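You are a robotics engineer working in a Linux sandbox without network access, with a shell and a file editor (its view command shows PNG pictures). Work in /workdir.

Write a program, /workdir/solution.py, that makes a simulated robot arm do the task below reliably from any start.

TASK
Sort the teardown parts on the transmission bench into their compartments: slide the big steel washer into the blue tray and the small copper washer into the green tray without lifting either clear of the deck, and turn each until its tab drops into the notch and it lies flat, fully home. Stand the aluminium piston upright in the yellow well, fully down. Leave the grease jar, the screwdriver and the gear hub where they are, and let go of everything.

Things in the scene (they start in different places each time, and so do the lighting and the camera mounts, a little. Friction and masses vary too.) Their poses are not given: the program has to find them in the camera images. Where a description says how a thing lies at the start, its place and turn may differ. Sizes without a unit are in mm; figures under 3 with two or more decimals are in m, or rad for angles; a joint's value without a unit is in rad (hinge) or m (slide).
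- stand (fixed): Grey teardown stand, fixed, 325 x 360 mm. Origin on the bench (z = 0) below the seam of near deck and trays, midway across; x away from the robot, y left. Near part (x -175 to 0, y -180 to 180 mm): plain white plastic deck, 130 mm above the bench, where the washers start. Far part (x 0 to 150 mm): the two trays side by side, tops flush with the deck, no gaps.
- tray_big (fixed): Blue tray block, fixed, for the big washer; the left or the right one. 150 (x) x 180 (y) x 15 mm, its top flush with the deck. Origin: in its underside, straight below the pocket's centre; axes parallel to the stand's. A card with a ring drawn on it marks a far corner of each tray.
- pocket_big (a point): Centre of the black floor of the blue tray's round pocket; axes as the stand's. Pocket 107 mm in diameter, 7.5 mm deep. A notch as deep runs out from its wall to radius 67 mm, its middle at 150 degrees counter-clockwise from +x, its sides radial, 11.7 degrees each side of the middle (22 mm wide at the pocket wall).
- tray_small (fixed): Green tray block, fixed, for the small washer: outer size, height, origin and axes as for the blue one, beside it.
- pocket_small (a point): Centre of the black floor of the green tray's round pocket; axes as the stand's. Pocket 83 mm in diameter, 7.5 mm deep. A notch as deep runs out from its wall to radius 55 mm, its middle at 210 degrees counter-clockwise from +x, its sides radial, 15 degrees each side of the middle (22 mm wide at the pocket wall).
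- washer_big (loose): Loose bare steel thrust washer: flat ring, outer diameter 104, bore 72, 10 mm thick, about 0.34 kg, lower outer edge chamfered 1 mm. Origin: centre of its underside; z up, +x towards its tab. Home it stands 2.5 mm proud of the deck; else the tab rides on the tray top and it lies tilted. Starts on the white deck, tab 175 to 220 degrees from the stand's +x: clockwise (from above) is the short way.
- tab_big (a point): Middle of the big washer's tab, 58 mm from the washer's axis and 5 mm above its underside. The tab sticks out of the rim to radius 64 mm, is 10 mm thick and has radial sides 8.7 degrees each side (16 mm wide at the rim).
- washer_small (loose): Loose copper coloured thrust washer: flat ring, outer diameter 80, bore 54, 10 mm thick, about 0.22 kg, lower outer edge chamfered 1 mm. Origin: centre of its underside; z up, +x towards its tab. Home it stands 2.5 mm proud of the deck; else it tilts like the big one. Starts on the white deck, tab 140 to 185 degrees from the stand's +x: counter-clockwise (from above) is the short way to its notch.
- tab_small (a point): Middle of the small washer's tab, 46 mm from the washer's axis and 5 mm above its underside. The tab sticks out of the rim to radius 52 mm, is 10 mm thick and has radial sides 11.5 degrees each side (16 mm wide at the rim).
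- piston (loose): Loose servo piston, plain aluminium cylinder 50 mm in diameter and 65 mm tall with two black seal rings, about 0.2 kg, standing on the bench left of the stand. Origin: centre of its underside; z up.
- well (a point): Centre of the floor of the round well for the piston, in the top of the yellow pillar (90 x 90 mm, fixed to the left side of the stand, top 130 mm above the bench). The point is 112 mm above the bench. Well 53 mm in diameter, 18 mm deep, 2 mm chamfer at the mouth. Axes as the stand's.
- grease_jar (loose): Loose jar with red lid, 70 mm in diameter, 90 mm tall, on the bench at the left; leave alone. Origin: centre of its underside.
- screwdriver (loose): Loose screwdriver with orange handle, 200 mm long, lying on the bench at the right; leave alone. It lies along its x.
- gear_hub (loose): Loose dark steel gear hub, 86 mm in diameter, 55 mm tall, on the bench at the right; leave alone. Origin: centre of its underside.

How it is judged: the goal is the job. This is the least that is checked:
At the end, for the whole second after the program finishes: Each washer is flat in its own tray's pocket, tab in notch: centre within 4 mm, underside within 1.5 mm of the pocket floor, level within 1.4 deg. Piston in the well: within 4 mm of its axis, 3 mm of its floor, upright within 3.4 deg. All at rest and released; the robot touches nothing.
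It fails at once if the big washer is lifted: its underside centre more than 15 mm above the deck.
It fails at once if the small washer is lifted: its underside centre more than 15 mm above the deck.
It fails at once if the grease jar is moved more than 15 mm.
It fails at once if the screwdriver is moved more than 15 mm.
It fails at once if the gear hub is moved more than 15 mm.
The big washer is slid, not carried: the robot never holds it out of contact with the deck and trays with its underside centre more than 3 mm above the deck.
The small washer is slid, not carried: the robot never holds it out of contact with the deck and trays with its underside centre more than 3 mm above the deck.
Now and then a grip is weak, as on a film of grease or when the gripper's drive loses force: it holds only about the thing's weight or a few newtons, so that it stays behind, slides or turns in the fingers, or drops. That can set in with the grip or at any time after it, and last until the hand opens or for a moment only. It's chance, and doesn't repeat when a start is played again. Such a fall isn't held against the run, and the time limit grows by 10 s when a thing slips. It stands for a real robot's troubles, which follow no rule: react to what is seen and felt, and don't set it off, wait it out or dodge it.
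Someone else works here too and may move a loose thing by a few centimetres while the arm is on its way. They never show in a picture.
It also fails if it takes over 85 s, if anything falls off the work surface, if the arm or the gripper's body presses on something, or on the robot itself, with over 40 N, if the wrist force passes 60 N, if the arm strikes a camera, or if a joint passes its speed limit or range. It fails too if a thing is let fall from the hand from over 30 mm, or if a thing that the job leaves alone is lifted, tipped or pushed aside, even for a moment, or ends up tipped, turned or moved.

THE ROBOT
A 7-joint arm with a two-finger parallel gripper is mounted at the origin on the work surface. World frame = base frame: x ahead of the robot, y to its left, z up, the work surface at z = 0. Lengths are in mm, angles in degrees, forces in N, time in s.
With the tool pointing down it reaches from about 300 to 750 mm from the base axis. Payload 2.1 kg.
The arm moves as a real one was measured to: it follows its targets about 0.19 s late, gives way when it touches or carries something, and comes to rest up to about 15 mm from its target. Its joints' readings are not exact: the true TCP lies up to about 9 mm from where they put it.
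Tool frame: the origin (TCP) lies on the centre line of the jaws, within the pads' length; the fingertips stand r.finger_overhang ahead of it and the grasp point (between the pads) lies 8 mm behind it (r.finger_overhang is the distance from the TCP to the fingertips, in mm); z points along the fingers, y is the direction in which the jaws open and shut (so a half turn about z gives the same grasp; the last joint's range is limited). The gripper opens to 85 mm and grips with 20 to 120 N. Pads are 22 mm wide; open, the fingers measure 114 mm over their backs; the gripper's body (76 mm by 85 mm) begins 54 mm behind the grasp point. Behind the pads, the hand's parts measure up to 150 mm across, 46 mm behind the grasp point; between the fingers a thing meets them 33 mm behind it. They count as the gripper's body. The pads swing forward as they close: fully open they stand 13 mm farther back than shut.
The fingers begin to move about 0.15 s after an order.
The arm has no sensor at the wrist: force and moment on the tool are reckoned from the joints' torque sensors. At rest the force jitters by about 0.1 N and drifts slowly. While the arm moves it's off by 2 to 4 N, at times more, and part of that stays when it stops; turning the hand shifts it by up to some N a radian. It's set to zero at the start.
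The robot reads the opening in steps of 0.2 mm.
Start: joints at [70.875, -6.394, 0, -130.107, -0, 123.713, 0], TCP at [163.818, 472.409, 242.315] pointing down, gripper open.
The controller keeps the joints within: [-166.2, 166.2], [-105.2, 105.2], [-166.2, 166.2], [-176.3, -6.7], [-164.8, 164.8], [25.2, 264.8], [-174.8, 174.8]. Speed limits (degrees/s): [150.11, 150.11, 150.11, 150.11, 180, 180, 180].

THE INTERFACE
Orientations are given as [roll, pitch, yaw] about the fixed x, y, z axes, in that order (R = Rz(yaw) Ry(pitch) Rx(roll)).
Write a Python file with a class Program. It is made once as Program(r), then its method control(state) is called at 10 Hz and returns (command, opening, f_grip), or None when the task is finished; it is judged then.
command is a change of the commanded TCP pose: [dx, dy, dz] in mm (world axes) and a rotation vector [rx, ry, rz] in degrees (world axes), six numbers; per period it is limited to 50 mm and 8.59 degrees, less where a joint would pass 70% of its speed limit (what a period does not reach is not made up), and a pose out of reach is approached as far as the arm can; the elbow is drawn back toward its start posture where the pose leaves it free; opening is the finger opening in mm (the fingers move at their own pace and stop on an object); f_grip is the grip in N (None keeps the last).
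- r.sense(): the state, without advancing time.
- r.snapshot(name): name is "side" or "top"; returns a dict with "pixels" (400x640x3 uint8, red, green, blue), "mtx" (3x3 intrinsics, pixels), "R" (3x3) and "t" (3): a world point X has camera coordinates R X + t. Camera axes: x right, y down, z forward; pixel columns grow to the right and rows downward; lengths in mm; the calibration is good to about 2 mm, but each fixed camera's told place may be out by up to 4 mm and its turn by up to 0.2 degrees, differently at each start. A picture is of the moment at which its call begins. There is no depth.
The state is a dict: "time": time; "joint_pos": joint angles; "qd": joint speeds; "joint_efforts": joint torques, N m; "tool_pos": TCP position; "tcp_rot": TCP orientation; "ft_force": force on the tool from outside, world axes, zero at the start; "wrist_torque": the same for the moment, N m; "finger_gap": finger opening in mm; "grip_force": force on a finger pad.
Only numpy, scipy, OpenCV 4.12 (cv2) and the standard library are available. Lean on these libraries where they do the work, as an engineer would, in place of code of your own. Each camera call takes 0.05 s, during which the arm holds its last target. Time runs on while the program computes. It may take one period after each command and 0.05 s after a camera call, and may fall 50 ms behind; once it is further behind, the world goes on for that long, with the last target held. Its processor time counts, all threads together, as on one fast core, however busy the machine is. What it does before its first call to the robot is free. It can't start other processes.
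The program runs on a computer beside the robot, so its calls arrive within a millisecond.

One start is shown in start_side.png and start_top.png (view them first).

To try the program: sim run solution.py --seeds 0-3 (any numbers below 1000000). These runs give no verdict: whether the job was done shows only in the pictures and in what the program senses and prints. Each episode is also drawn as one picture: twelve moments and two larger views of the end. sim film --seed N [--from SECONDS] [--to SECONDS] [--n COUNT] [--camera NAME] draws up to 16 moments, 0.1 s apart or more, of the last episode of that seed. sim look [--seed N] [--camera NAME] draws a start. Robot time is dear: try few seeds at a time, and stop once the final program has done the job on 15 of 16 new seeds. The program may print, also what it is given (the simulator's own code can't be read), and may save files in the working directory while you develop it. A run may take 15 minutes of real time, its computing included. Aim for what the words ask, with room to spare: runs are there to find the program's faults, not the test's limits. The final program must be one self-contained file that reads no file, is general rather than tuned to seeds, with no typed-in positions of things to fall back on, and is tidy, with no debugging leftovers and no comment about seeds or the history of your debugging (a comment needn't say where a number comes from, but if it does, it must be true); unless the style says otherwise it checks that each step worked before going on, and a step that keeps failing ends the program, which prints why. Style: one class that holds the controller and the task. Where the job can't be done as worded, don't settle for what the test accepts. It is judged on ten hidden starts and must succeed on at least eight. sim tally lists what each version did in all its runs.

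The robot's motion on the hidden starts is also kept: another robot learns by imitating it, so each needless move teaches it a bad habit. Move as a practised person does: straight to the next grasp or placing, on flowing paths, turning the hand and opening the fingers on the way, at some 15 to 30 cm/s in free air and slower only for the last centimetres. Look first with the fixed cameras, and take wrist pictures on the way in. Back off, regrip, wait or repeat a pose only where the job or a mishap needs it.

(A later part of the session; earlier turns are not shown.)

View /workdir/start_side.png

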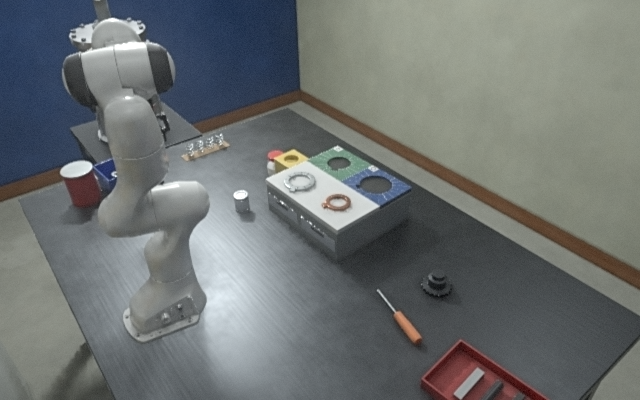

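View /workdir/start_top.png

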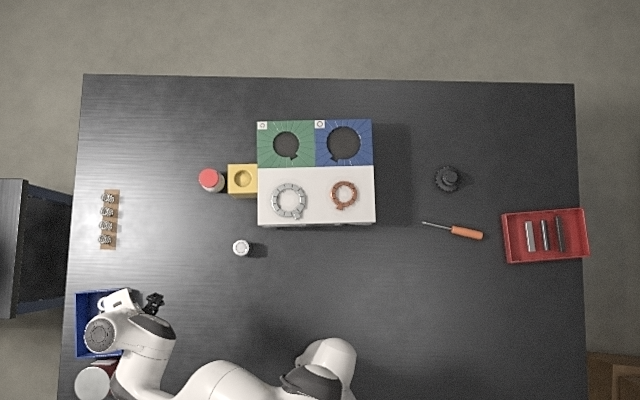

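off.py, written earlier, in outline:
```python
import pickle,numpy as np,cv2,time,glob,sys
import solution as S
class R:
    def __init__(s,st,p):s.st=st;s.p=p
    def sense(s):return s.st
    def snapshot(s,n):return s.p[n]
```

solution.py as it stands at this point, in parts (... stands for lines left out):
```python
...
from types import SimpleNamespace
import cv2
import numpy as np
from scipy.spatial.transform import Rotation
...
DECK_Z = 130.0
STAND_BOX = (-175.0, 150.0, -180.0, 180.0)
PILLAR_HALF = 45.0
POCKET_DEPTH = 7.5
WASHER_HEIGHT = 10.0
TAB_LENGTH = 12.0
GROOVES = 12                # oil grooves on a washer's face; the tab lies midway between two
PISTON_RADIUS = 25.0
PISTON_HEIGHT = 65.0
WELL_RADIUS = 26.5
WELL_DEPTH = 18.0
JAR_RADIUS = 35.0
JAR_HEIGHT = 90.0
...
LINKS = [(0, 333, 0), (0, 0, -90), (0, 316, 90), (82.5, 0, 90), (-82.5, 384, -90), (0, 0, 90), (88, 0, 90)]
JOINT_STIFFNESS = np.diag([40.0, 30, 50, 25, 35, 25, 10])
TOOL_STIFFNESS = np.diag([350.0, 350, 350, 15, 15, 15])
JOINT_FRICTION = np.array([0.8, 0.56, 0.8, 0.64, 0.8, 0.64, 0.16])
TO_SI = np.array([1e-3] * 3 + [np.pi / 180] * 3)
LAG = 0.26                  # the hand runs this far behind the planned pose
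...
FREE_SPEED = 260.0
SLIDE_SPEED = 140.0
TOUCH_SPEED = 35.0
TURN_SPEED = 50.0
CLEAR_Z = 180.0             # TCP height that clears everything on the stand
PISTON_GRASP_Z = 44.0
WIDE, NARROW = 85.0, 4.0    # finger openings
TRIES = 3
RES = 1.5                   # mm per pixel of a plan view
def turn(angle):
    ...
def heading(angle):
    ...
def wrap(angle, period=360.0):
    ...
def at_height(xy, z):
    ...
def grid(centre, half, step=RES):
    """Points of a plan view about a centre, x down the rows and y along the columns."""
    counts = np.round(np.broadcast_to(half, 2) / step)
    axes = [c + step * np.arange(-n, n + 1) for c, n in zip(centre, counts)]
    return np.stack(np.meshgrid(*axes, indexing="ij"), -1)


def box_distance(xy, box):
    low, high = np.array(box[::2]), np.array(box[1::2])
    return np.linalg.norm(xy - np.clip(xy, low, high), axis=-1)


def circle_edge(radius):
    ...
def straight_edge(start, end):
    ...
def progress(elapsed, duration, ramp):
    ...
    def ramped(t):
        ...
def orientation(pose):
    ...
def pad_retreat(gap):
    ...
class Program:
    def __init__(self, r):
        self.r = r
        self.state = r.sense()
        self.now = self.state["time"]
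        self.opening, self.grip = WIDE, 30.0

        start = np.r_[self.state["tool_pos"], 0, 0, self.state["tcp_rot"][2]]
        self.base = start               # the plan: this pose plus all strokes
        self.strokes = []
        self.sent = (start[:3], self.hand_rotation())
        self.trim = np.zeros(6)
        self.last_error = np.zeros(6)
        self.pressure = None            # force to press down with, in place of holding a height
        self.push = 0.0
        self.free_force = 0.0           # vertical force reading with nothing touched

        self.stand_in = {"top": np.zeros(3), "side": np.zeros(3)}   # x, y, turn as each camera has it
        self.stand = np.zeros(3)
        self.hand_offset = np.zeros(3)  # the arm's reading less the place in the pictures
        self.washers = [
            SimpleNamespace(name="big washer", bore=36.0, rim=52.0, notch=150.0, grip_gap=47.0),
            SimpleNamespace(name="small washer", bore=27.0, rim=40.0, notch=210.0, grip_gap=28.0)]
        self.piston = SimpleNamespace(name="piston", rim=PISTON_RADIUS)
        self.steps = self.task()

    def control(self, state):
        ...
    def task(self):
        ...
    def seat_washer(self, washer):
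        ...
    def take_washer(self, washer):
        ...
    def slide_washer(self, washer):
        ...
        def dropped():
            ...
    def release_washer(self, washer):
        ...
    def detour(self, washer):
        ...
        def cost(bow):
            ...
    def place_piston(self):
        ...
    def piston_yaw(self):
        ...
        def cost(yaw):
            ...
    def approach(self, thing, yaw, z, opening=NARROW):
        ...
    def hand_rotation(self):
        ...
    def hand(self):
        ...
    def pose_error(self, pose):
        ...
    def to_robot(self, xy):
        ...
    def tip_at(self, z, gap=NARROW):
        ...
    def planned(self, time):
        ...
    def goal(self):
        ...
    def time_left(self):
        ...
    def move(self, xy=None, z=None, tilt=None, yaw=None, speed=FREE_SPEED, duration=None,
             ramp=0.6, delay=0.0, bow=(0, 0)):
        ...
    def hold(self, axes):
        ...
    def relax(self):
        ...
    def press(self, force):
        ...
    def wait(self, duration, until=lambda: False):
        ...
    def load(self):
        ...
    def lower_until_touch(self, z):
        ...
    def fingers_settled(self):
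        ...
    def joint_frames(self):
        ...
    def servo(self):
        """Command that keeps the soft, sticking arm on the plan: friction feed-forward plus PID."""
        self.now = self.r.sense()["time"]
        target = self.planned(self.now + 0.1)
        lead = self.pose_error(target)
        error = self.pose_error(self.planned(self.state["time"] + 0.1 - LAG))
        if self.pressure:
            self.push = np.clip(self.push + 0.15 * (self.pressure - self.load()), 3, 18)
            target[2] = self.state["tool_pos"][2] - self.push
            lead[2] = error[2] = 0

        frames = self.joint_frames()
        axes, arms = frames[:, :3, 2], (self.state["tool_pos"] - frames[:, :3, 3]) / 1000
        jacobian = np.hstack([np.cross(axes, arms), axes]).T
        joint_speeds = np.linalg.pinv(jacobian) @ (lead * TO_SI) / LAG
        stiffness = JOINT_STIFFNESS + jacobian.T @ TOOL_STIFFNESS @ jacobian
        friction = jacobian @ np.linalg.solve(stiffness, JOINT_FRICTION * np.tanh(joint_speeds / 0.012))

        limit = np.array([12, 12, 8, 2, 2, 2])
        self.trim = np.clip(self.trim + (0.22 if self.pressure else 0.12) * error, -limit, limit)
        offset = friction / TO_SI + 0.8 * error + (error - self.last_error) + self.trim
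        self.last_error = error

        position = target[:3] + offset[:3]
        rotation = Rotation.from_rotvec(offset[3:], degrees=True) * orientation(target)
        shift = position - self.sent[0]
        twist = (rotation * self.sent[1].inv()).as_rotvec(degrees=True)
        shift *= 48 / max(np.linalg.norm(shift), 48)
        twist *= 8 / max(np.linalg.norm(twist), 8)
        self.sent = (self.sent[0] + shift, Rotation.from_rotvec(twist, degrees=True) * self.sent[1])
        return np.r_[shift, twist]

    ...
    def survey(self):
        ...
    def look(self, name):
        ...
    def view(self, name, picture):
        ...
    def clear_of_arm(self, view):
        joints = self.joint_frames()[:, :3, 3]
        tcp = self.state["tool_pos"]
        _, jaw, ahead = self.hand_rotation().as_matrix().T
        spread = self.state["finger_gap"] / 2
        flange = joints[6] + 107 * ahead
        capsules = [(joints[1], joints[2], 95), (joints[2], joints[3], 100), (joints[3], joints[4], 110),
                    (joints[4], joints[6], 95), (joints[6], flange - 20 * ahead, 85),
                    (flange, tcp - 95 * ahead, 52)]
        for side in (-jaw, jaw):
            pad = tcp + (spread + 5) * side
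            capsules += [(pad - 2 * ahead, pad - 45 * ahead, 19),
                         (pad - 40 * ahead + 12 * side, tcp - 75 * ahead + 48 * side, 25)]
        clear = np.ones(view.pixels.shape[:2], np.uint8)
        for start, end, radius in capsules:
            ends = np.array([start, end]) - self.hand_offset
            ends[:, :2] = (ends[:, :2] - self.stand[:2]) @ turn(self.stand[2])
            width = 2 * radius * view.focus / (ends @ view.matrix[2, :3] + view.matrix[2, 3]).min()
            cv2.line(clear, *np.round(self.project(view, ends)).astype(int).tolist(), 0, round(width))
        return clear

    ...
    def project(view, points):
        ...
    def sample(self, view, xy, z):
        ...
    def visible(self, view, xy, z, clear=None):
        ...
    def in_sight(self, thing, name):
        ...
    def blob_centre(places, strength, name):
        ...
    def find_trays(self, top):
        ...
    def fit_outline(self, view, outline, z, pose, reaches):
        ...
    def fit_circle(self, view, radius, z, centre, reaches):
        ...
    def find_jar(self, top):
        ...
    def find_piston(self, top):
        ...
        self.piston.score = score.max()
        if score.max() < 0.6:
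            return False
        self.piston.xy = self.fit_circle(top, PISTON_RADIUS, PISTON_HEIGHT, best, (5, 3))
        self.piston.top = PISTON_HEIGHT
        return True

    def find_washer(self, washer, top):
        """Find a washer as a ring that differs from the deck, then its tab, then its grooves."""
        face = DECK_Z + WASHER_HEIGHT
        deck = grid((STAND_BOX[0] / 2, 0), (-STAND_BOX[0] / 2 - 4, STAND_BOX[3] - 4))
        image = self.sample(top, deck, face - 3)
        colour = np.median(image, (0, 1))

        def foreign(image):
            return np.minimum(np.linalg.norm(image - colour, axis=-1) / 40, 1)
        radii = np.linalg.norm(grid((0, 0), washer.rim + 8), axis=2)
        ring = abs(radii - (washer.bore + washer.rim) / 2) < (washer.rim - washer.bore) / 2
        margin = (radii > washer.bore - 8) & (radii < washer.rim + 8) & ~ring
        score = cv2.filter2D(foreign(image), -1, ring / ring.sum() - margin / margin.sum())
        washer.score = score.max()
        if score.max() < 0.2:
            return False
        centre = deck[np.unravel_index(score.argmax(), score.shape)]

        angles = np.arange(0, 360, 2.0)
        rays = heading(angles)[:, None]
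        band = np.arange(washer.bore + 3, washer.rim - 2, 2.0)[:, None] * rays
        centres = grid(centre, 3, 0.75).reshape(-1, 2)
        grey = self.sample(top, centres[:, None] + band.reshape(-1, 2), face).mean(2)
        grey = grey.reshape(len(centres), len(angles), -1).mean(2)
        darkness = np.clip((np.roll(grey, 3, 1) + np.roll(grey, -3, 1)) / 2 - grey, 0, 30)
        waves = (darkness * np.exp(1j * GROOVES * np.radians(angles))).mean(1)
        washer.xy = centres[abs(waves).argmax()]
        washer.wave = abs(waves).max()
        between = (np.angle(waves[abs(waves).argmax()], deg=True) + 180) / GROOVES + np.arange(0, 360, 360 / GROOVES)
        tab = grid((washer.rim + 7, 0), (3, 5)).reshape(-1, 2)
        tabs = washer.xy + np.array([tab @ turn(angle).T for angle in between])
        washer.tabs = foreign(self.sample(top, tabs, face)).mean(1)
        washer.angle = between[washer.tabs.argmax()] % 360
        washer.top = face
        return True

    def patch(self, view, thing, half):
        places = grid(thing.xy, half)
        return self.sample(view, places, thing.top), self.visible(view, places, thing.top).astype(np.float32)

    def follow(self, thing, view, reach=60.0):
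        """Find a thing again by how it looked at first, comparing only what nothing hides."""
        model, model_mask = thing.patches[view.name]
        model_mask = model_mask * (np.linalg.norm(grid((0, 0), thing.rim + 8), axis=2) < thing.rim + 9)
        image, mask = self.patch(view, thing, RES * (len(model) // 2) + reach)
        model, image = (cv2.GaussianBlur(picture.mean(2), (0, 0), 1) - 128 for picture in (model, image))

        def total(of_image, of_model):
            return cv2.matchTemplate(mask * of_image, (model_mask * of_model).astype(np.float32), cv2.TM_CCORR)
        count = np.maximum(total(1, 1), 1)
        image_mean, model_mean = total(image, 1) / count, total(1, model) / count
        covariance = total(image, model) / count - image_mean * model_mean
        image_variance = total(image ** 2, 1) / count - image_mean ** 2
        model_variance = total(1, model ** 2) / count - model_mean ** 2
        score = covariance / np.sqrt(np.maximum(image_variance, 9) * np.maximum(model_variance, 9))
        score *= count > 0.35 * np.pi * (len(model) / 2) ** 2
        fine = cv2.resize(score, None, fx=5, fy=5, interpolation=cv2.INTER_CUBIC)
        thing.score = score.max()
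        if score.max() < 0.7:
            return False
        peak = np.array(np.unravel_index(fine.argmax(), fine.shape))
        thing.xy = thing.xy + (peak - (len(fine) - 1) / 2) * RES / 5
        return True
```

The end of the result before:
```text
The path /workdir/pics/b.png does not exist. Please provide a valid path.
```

```bash
cd /workdir; cat > v4.py <<'E'
from off import *
T=[]
for i in range(8):
    d=pickle.load(open('data/g%02d.pkl'%i,'rb'));p=S.Program(R(d['state'],dict(top=d['top'][0],side=d['side'][0])))
    try:p.survey()
    except RuntimeError as e:print(e)
    top=p.cameras['top'];G=S.grid((-12,0),(165,180));I=p.sample(top,G,140.)
    col=np.median(I[:110],(0,1));F=np.linalg.norm(I-col,axis=2)
    g=I.mean(2);bh=cv2.morphologyEx(g,cv2.MORPH_BLACKHAT,cv2.getStructuringElement(cv2.MORPH_ELLIPSE,(7,7)))
    o=[I,np.dstack([F*3]*3),np.dstack([bh*5]*3)];s=''
    for ri,ro in((36,52),(27,40)):
        k=S.grid((0,0),ro);r=np.linalg.norm(k,axis=2);K=np.clip((ro-ri)/2-1.5-abs(r-(ri+ro)/2),0,2)*np.exp(12j*np.arctan2(k[...,1],k[...,0]));K/=abs(K).sum()
        x=np.minimum(bh,40);A=np.hypot(cv2.filter2D(x,-1,K.real),cv2.filter2D(x,-1,K.imag));o.append(np.dstack([A*50]*3))
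        j=np.unravel_index(A.argmax(),A.shape);s+=' %s %.1f next %.1f'%(G[j],A.max(),A[np.linalg.norm(G-G[j],axis=2)>8].max())
    print(i,col,s);T.append(np.vstack(o))
cv2.imwrite('pics/a.png',np.clip(np.hstack(T),0,255).astype('u1')[...,::-1])
E
python3 v4.py
```

View /workdir/pics/a.png

```text
0 [231.9 225.4 216.3]  [-103.5   93.0] 5.3 next 3.0 [-93.0 -93.0] 6.4 next 3.1
1 [219.9 215.0 202.1]  [-91.5 -87.0] 5.5 next 3.8 [-93.0  93.0] 6.0 next 3.9
2 [218.6 211.5 204.2]  [-91.5  88.5] 4.9 next 3.4 [-91.5 -93.0] 4.3 next 3.9
3 [224.1 221.5 205.8]  [-96.0 -94.5] 5.0 next 3.5 [-88.5  87.0] 4.9 next 3.7
the big washer is not to be seen
4 [231.6 222.4 212.8]  [-84.0  96.0] 5.8 next 3.3 [-99.0 -84.0] 5.7 next 4.1
the big washer is not to be seen
5 [230.3 221.4 212.1]  [-88.5  97.5] 5.2 next 3.3 [-85.5 -94.5] 6.0 next 3.7
6 [224.7 219.8 212.4]  [-94.5 -87.0] 5.3 next 3.0 [-85.5  96.0] 3.8 next 3.8
7 [236.6 229.6 224.0]  [-96.0  90.0] 5.6 next 3.2 [-88.5 -88.5] 4.8 next 4.5
```

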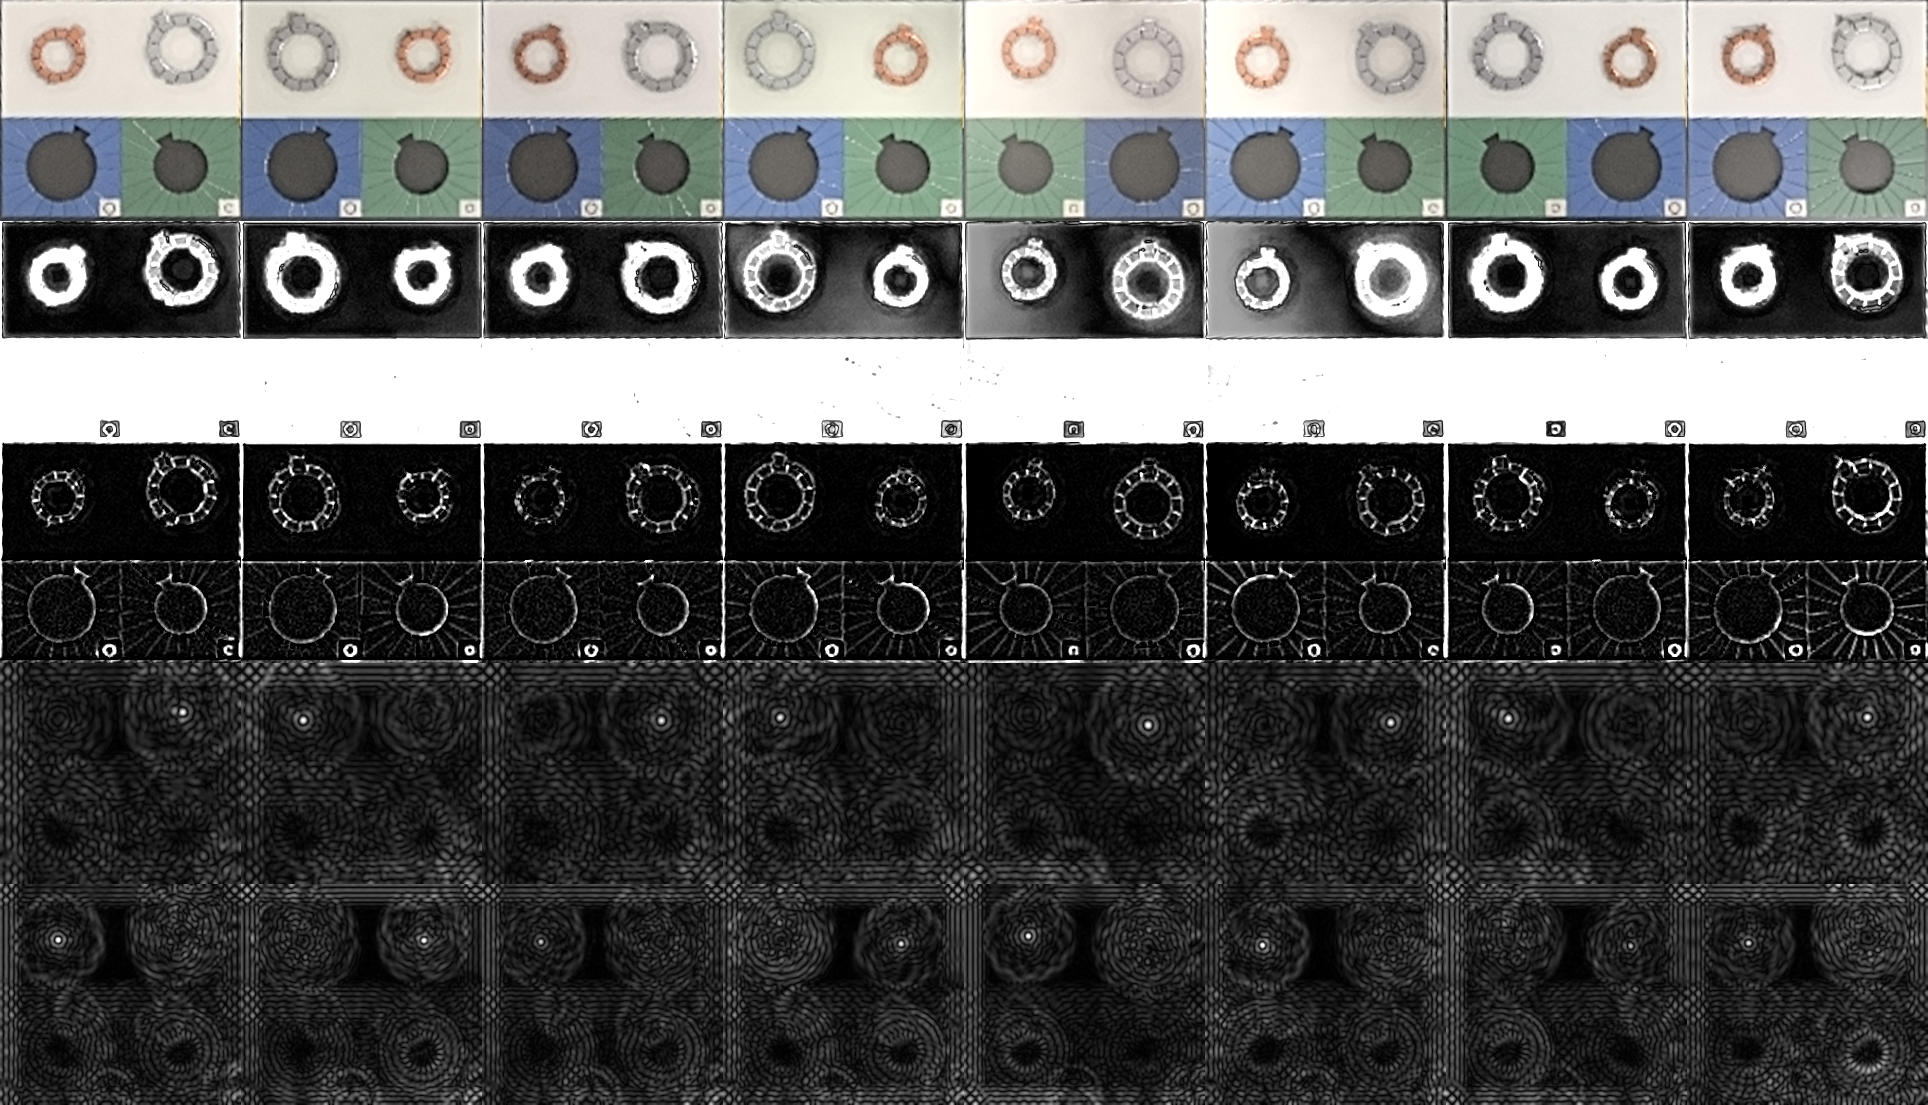

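```bash
cd /workdir; python3 - <<'E'
s=open('solution.py').read()
a=s.index("    def find_washer");b=s.index("    def patch(")
s=s[:a]+'''    def find_washer(self, washer, top):
        """Find a washer by its ring of grooves, which also gives its turn up to a twelfth."""
        face = DECK_Z + WASHER_HEIGHT
        near, far, _, left = STAND_BOX
        places = grid(((near + far) / 2, 0), ((far - near) / 2 + 15, left + 15))
        image = self.sample(top, places, face)
        red, green, blue = np.moveaxis(cv2.GaussianBlur(image, (0, 0), 1), -1, 0)
        copper = red - green > 22
        painted = np.maximum(green, blue) - red > 14
        metal = copper if washer.copper else ~copper & ~painted
        metal &= self.visible(top, places, face)
        grooves = cv2.morphologyEx(image.mean(2), cv2.MORPH_BLACKHAT, cv2.getStructuringElement(cv2.MORPH_ELLIPSE, (7, 7)))
        grooves = np.minimum(grooves, 40)

        offsets = grid((0, 0), washer.rim)
        middle, half_width = (washer.rim + washer.bore) / 2, (washer.rim - washer.bore) / 2
        band = np.clip(half_width - 1.5 - abs(np.linalg.norm(offsets, axis=2) - middle), 0, 2)
        band /= band.sum()
        phase = GROOVES * np.arctan2(offsets[..., 1], offsets[..., 0])
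        real, imaginary, cover = (cv2.filter2D(picture.astype(np.float32), -1, kernel, borderType=cv2.BORDER_CONSTANT)
                                  for picture, kernel in ((grooves, band * np.cos(phase)), (grooves, band * np.sin(phase)), (metal, band)))
        score = np.hypot(real, imaginary) * cover ** 2
        score *= box_distance(places, np.array(STAND_BOX) + washer.bore * np.array([1, -1, 1, -1])) == 0
        best = np.unravel_index(score.argmax(), score.shape)
        washer.score = score.max()
        washer.wave = score[np.linalg.norm(places - places[best], axis=2) > 8].max()
        if score[best] < 2:
            return False
        washer.xy, washer.top = places[0, 0] + RES * peak_of(score), face

        groove = np.degrees(np.arctan2(imaginary[best], real[best])) / GROOVES
        angles = groove + (np.arange(GROOVES) + 0.5) * 360 / GROOVES
        tab = grid((washer.rim + 7, 0), (4, 6)).reshape(-1, 2)
        tabs = self.sample(top, washer.xy + np.array([tab @ turn(angle).T for angle in angles]), face)
        colour = np.median(self.sample(top, washer.xy + middle * heading(angles)[None], face), (0, 1))
        unlike_beside = np.minimum(*(np.linalg.norm(tabs - np.roll(tabs, step, 0), axis=2).mean(1) for step in (1, -1)))
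        unlike_washer = np.linalg.norm(tabs.mean(1) - colour, axis=1)
        washer.tabs = unlike_beside - 0.5 * unlike_washer
        washer.angle = angles[washer.tabs.argmax()] % 360
        return True

'''+s[b:]
s=s.replace('grip_gap=47.0)','grip_gap=47.0, copper=False)').replace('grip_gap=28.0)','grip_gap=28.0, copper=True)')
s=s.replace('''def box_distance''','''def peak_of(score):
    """Row and column of the highest value, to a fraction of a pixel."""
    best = np.clip(np.unravel_index(score.argmax(), score.shape), 1, np.array(score.shape) - 2)
    row, column = best
    before, at, after = np.array([score[row - 1:row + 2, column], score[row, column - 1:column + 2]]).T
    return best + np.clip((after - before) / np.maximum(4 * at - 2 * before - 2 * after, 1e-9), -1, 1)


def box_distance''')
s=s.replace('''        fine = cv2.resize(score, None, fx=5, fy=5, interpolation=cv2.INTER_CUBIC)
''','').replace('''        peak = np.array(np.unravel_index(fine.argmax(), fine.shape))
        thing.xy = thing.xy + (peak - (len(fine) - 1) / 2) * RES / 5
''','''        thing.xy = thing.xy + RES * (peak_of(score) - len(score) // 2)
''')
open('solution.py','w').write(s)
E
python3 off.py
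```

View /workdir/pics/a.png

View /workdir/pics/b.png

```text
0 0.18 [-30.7 225.8] [-78.5 551.5] [-131.6  435.6] 1.00 | [ 74.8 -89.8] [-103.9   93.5] 213.7 s5.42 w2.9 [-3.6 50.7] | [74.5 90.2] [-93.8 -93.3] 141.2 s6.69 w2.1 [-33.0  85.4]
0 0.14 [-30.5 225.8] [-78.5 551.5] [-131.5  435.6] 1.00 | [ 74.7 -89.7] [-103.8   93.5] 213.7 s5.37 w2.9 [-1.8 50.0] | [74.5 90.2] [-93.7 -93.2] 141.1 s6.81 w2.2 [-31.3  86.1]
1 0.14 [-29.6 226.0] [ 11.5 419.5] [-140.5  411.6] 1.00 | [ 75.5 -90.0] [-91.9 -87.3] 187.9 s5.49 w2.6 [ 8.2 43.2] | [75.5 90.1] [-93.0  93.7] 139.5 s6.07 w2.0 [23.4 72.6]
1 0.14 [-29.5 226.0] [ 11.5 419.5] [-140.6  411.5] 1.00 | [ 75.5 -90.0] [-91.8 -87.2] 187.9 s5.62 w2.5 [ 8.0 42.7] | [75.5 90.1] [-93.0  93.8] 139.9 s5.73 w1.9 [25.1 75.5]
2 0.16 [-30.1 226.1] [-21.5 452.5] [-232.2  339.2] 1.00 | [ 75.7 -90.1] [-91.3  88.4] 218.6 s4.80 w2.2 [23.9 42.4] | [75.3 90.3] [-91.0 -92.3] 155.6 s4.30 w1.3 [-32.9 122.2]
2 0.16 [-30.1 226.0] [-21.5 452.5] [-232.2  339.1] 1.00 | [ 75.7 -90.1] [-91.2  88.4] 218.7 s4.77 w2.1 [25.4 41.3] | [75.4 90.3] [-91.0 -92.5] 155.7 s4.20 w1.3 [-34.8 125.1]
3 0.15 [-29.9 225.2] [118.8 303.2] [ 26.5 344.6] 1.00 | [ 74.8 -89.8] [-95.9 -95.0] 181.4 s4.90 w2.4 [10.3 27.2] | [74.9 89.9] [-88.0  86.4] 173.6 s4.70 w1.8 [-6.4 70.9]
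3 0.15 [-29.9 225.3] [118.8 303.2] [ 26.4 344.6] 1.00 | [ 74.8 -89.8] [-95.9 -95.2] 181.4 s4.85 w2.5 [ 7.4 27.9] | [75.0 89.9] [-87.9  86.5] 173.5 s4.78 w1.7 [-5.5 71.5]
4 0.13 [-30.0 226.1] [ -4.3 474.3] [-136.2  536.7] 1.00 | [75.2 90.2] [-84.5  95.6] 177.5 s5.79 w2.2 [-2.2 17.4] | [ 75.3 -89.6] [-99.6 -84.0] 167.6 s5.96 w2.3 [-16.3  54.3]
4 0.13 [-30.0 226.1] [ -4.3 474.3] [-136.3  536.6] 1.00 | [75.1 90.3] [-84.4  95.5] 177.5 s5.92 w2.3 [-3.0 16.9] | [ 75.4 -89.6] [-99.5 -84.0] 167.7 s5.86 w2.3 [-15.5  54.0]
5 0.13 [-30.0 225.5] [  2.5 362.5] [-158.0  265.8] 1.00 | [ 74.7 -90.1] [-88.2  98.0] 218.8 s5.30 w2.3 [-11.7  46.7] | [74.4 89.7] [-85.8 -94.4] 171.0 s6.12 w2.3 [-26.2  78.2]
5 0.13 [-30.0 225.5] [  2.5 362.5] [-158.1  265.8] 1.00 | [ 74.5 -90.0] [-88.2  98.1] 218.7 s5.38 w2.4 [-9.9 46.7] | [74.5 89.8] [-85.8 -94.4] 171.0 s6.19 w2.3 [-27.1  79.9]
6 0.13 [-30.4 225.6] [ 29.5 458.5] [-27.5 353.1] 1.00 | [74.8 90.3] [-94.4 -87.0] 192.6 s5.17 w3.0 [-29.0  64.4] | [ 74.9 -89.5] [-84.8  96.5] 163.6 s4.05 w1.5 [-54.3 142.3]
6 0.13 [-30.5 225.6] [ 29.5 458.5] [-27.6 353.2] 1.00 | [74.8 90.4] [-94.5 -87.1] 192.6 s5.27 w3.0 [-31.0  64.1] | [ 75.1 -89.5] [-84.8  96.3] 163.8 s4.23 w1.5 [-55.0 144.0]
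7 0.10 [-30.2 225.7] [-48.5 364.0] [-152.3  303.6] 1.00 | [ 75.6 -89.5] [-96.3  90.0] 219.8 s5.64 w2.9 [25.4 41.8] | [75.4 90.3] [-89.1 -88.2] 149.0 s4.82 w1.5 [11.9 71.4]
7 0.09 [-30.2 225.4] [-47.7 364.8] [-152.2  303.5] 1.00 | [ 75.7 -89.7] [-96.3  89.9] 219.8 s5.75 w2.9 [24.9 44.0] | [75.4 90.1] [-89.2 -88.3] 149.0 s4.90 w1.5 [11.1 72.1]
[-95.9 -95.2]
above True [-95.1 -95.2] 0.95766735 [8.7 1.3] 0.011488378000000132
low True [-95.2 -95.5] 0.8677372 [2.3 5.0] 0.011880033000000179
touch True [-94.8 -95.8] 0.88432866 [6.2 4.5] 0.011754786000000017
open True [-92.8 -83.2] 0.86912286 [ 5.7 -6.4] 0.011950504000000084
mid False [-92.8 -83.2] 0.3451676 [118.4  10.4] 0.011789484999999988
```

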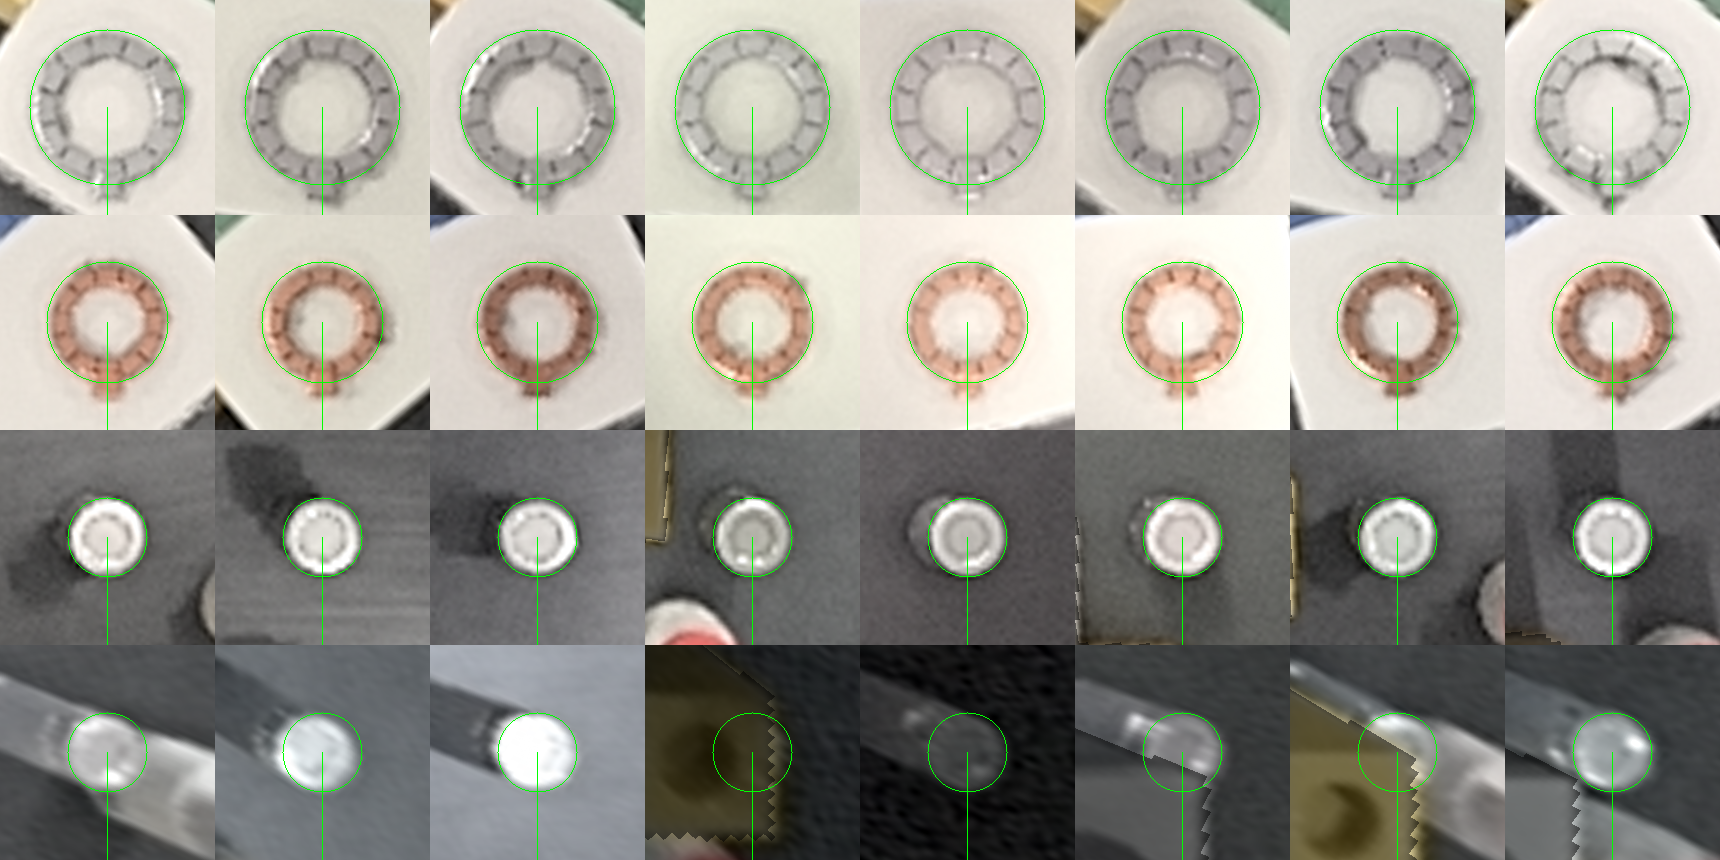

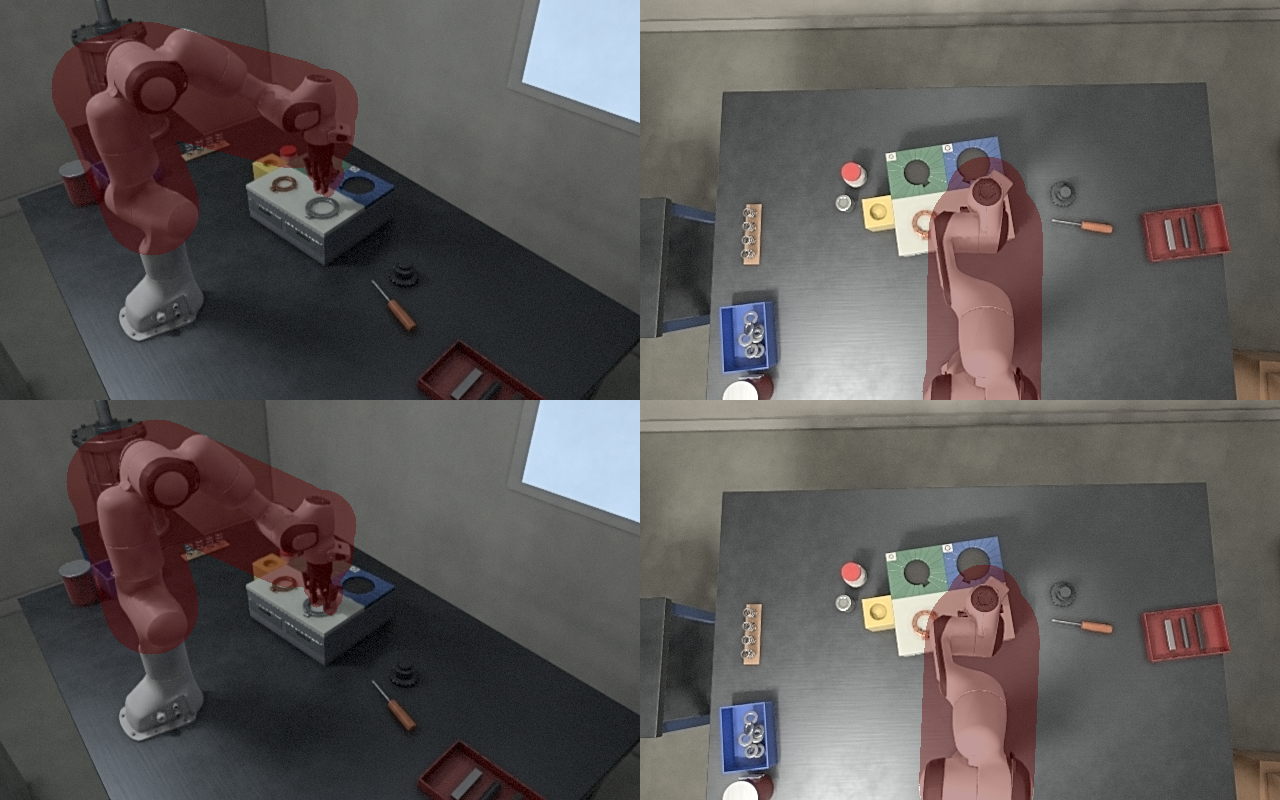

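```bash
cd /workdir; python3 - <<'E'
s=open('solution.py').read()
s=s.replace('''(joints[3], joints[4], 110),
''','''(joints[3], joints[4], 72),
                    (joints[4] + 70 * frames[4, :3, 1] - 150 * frames[4, :3, 2], joints[4] + 80 * frames[4, :3, 1], 60),
''').replace('''        joints = self.joint_frames()[:, :3, 3]
''','''        frames = self.joint_frames()
        joints = frames[:, :3, 3]
''').replace("(joints[4], joints[6], 95), (joints[6], flange - 20 * ahead, 85)","(joints[4], joints[6], 75), (joints[6] - 30 * ahead, flange - 20 * ahead, 75)")
open('solution.py','w').write(s)
E
cat > wrap.txt <<'E'

import pickle as _p, time as _t, os as _o
_Base = Program
class _R:
    def __init__(s, r): s.r = r; s.finger_overhang = r.finger_overhang; s.pics = []
    def sense(s): return s.r.sense()
    def snapshot(s, n):
        st = s.r.sense(); p = s.r.snapshot(n); s.pics.append((n, st, p)); return p
class Program(_Base):
    def __init__(s, r):
        super().__init__(_R(r)); s.log = []
    def control(s, st):
        try: out = super().control(st)
        except Exception:
            import traceback; traceback.print_exc(); out = None
        g = s.steps; names = []
        while g is not None and hasattr(g, 'gi_code'): names.append(g.gi_code.co_name); g = g.gi_yieldfrom
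        s.log.append(dict(st, tag='/'.join(n[:9] for n in names[1:]), ref=s.planned(st['time'] + .1 - LAG), err=s.last_error.copy(), trim=s.trim.copy(), push=s.push, load=s.load(), sent=s.sent[0].copy(), off=s.hand_offset.copy()))
        if out is None or st['time'] > 84:
            s.r.snapshot('top'); s.r.snapshot('side')
            name = 'runs/%d_%d.pkl' % (s.stand[0] * 10, s.stand[1] * 10); print(name)
            _p.dump((s.log, s.r.pics), open(name, 'wb')); return None
        return out
E
cat > dev.sh <<'E'
cat solution.py wrap.txt > dev.py; sim run dev.py --seeds $1
E
cat > lg.py <<'E'
import pickle,numpy as np,sys
np.set_printoptions(precision=1,suppress=True,linewidth=220,floatmode='fixed')
L,P=pickle.load(open(sys.argv[1],'rb'));a,b=map(float,sys.argv[2:4])
for l in L:
    if a<=l['time']<=b:print('%.2f'%l['time'],l['tag'][-19:],np.r_[l['tool_pos'],l['tcp_rot'][2]],'e',l['err'],'F',l['ft_force'],'L%.1f p%.0f g%.1f %.0f'%(l['load'],l['push'],l['finger_gap'],l['grip_force']))
E
mkdir -p runs; bash dev.sh 0-2
```

```text
seed 0: ran (33.21 s, 0.06 s of it while the program computed)
  peaks (forces smoothed over 0.04 s; joint_speed as a share of its limit): {'wrist_N': 46.37, 'joint_speed': 0.42}
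  printed:
    big washer offset [ 1.76800762 -4.84434802  2.2319368 ] 57.96 True
    direct True [-0.89185921 -6.55663088] -6.3184050499747855
    small washer offset [-15.9013868 -40.4843589  -1.0605703] 85.077 True
    direct False [3.77088327 0.96544529] 1.4334302715263902
    search 11 [-1.03935906 -1.04020143] 0.7802243055731424
    piston gap 0.0 [ 10.67692907 -23.69377464]
    piston depth 21.072896333061806 [  5.26024774 -41.3449362 ]
    piston depth 20.94893269688177 [  4.68590267 -42.56441025]
    runs/5909_-1437.pkl
seed 1: ran (23.58 s, 0.08 s of it while the program computed)
  peaks (forces smoothed over 0.04 s; joint_speed as a share of its limit): {'wrist_N': 28.62, 'joint_speed': 0.41}
  printed:
    big washer offset [ 3.83547135 -7.04292642 -0.82865641] 47.817 True
    direct True [ 2.30701894 -1.62737819] -6.498310276816085
    small washer offset [ 7.14277126 10.47050149 27.47226256] 85.077 True
    direct True [-11.94002798  46.88253266] -6.564953682604596
    piston gap 0.0 [-28.58166739  33.79442727]
    piston depth 22.820350940713325 [ 6.25170194 -5.38086515]
    piston depth 34.36263724757461 [-12.94561977  24.27708913]
    runs/5548_602.pkl
seed 2: ran (32.2 s, 0.05 s of it while the program computed)
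  peaks (forces smoothed over 0.04 s; joint_speed as a share of its limit): {'wrist_N': 46.43, 'joint_speed': 0.43}; upsets: ['piston was moved 19 mm at 22.9 s']
  printed:
    big washer offset [-0.90715699 -9.05258032 -0.736402  ] 47.61 True
    direct False [ 4.39738584 -3.14909115] -0.4630695792867243
    search 11 [-1.90810938 -2.65126601] -5.352688050874207
    small washer offset [ -3.19412025 -12.19295518  -1.07272678] 28.773 True
    direct True [3.19697051 4.15550212] -8.208235496848687
    MOVED piston [18.12784806 -6.38539383] 23.25 [  3.64314761   2.02756081 146.26471265]
    piston gap 49.059 [ 9.35219271 12.45512632]
    piston depth 18.42295644246377 [ 11.22107451 -37.44271752]
    piston depth 17.316455917924998 [ 12.98615888 -44.44817084]
    runs/5978_-771.pkl
seed 0 drawn, picture: /workdir/pics/film_12_0.png
seed 1 drawn, picture: /workdir/pics/film_12_1.png
seed 2 drawn, picture: /workdir/pics/film_12_2.png
3 run
```

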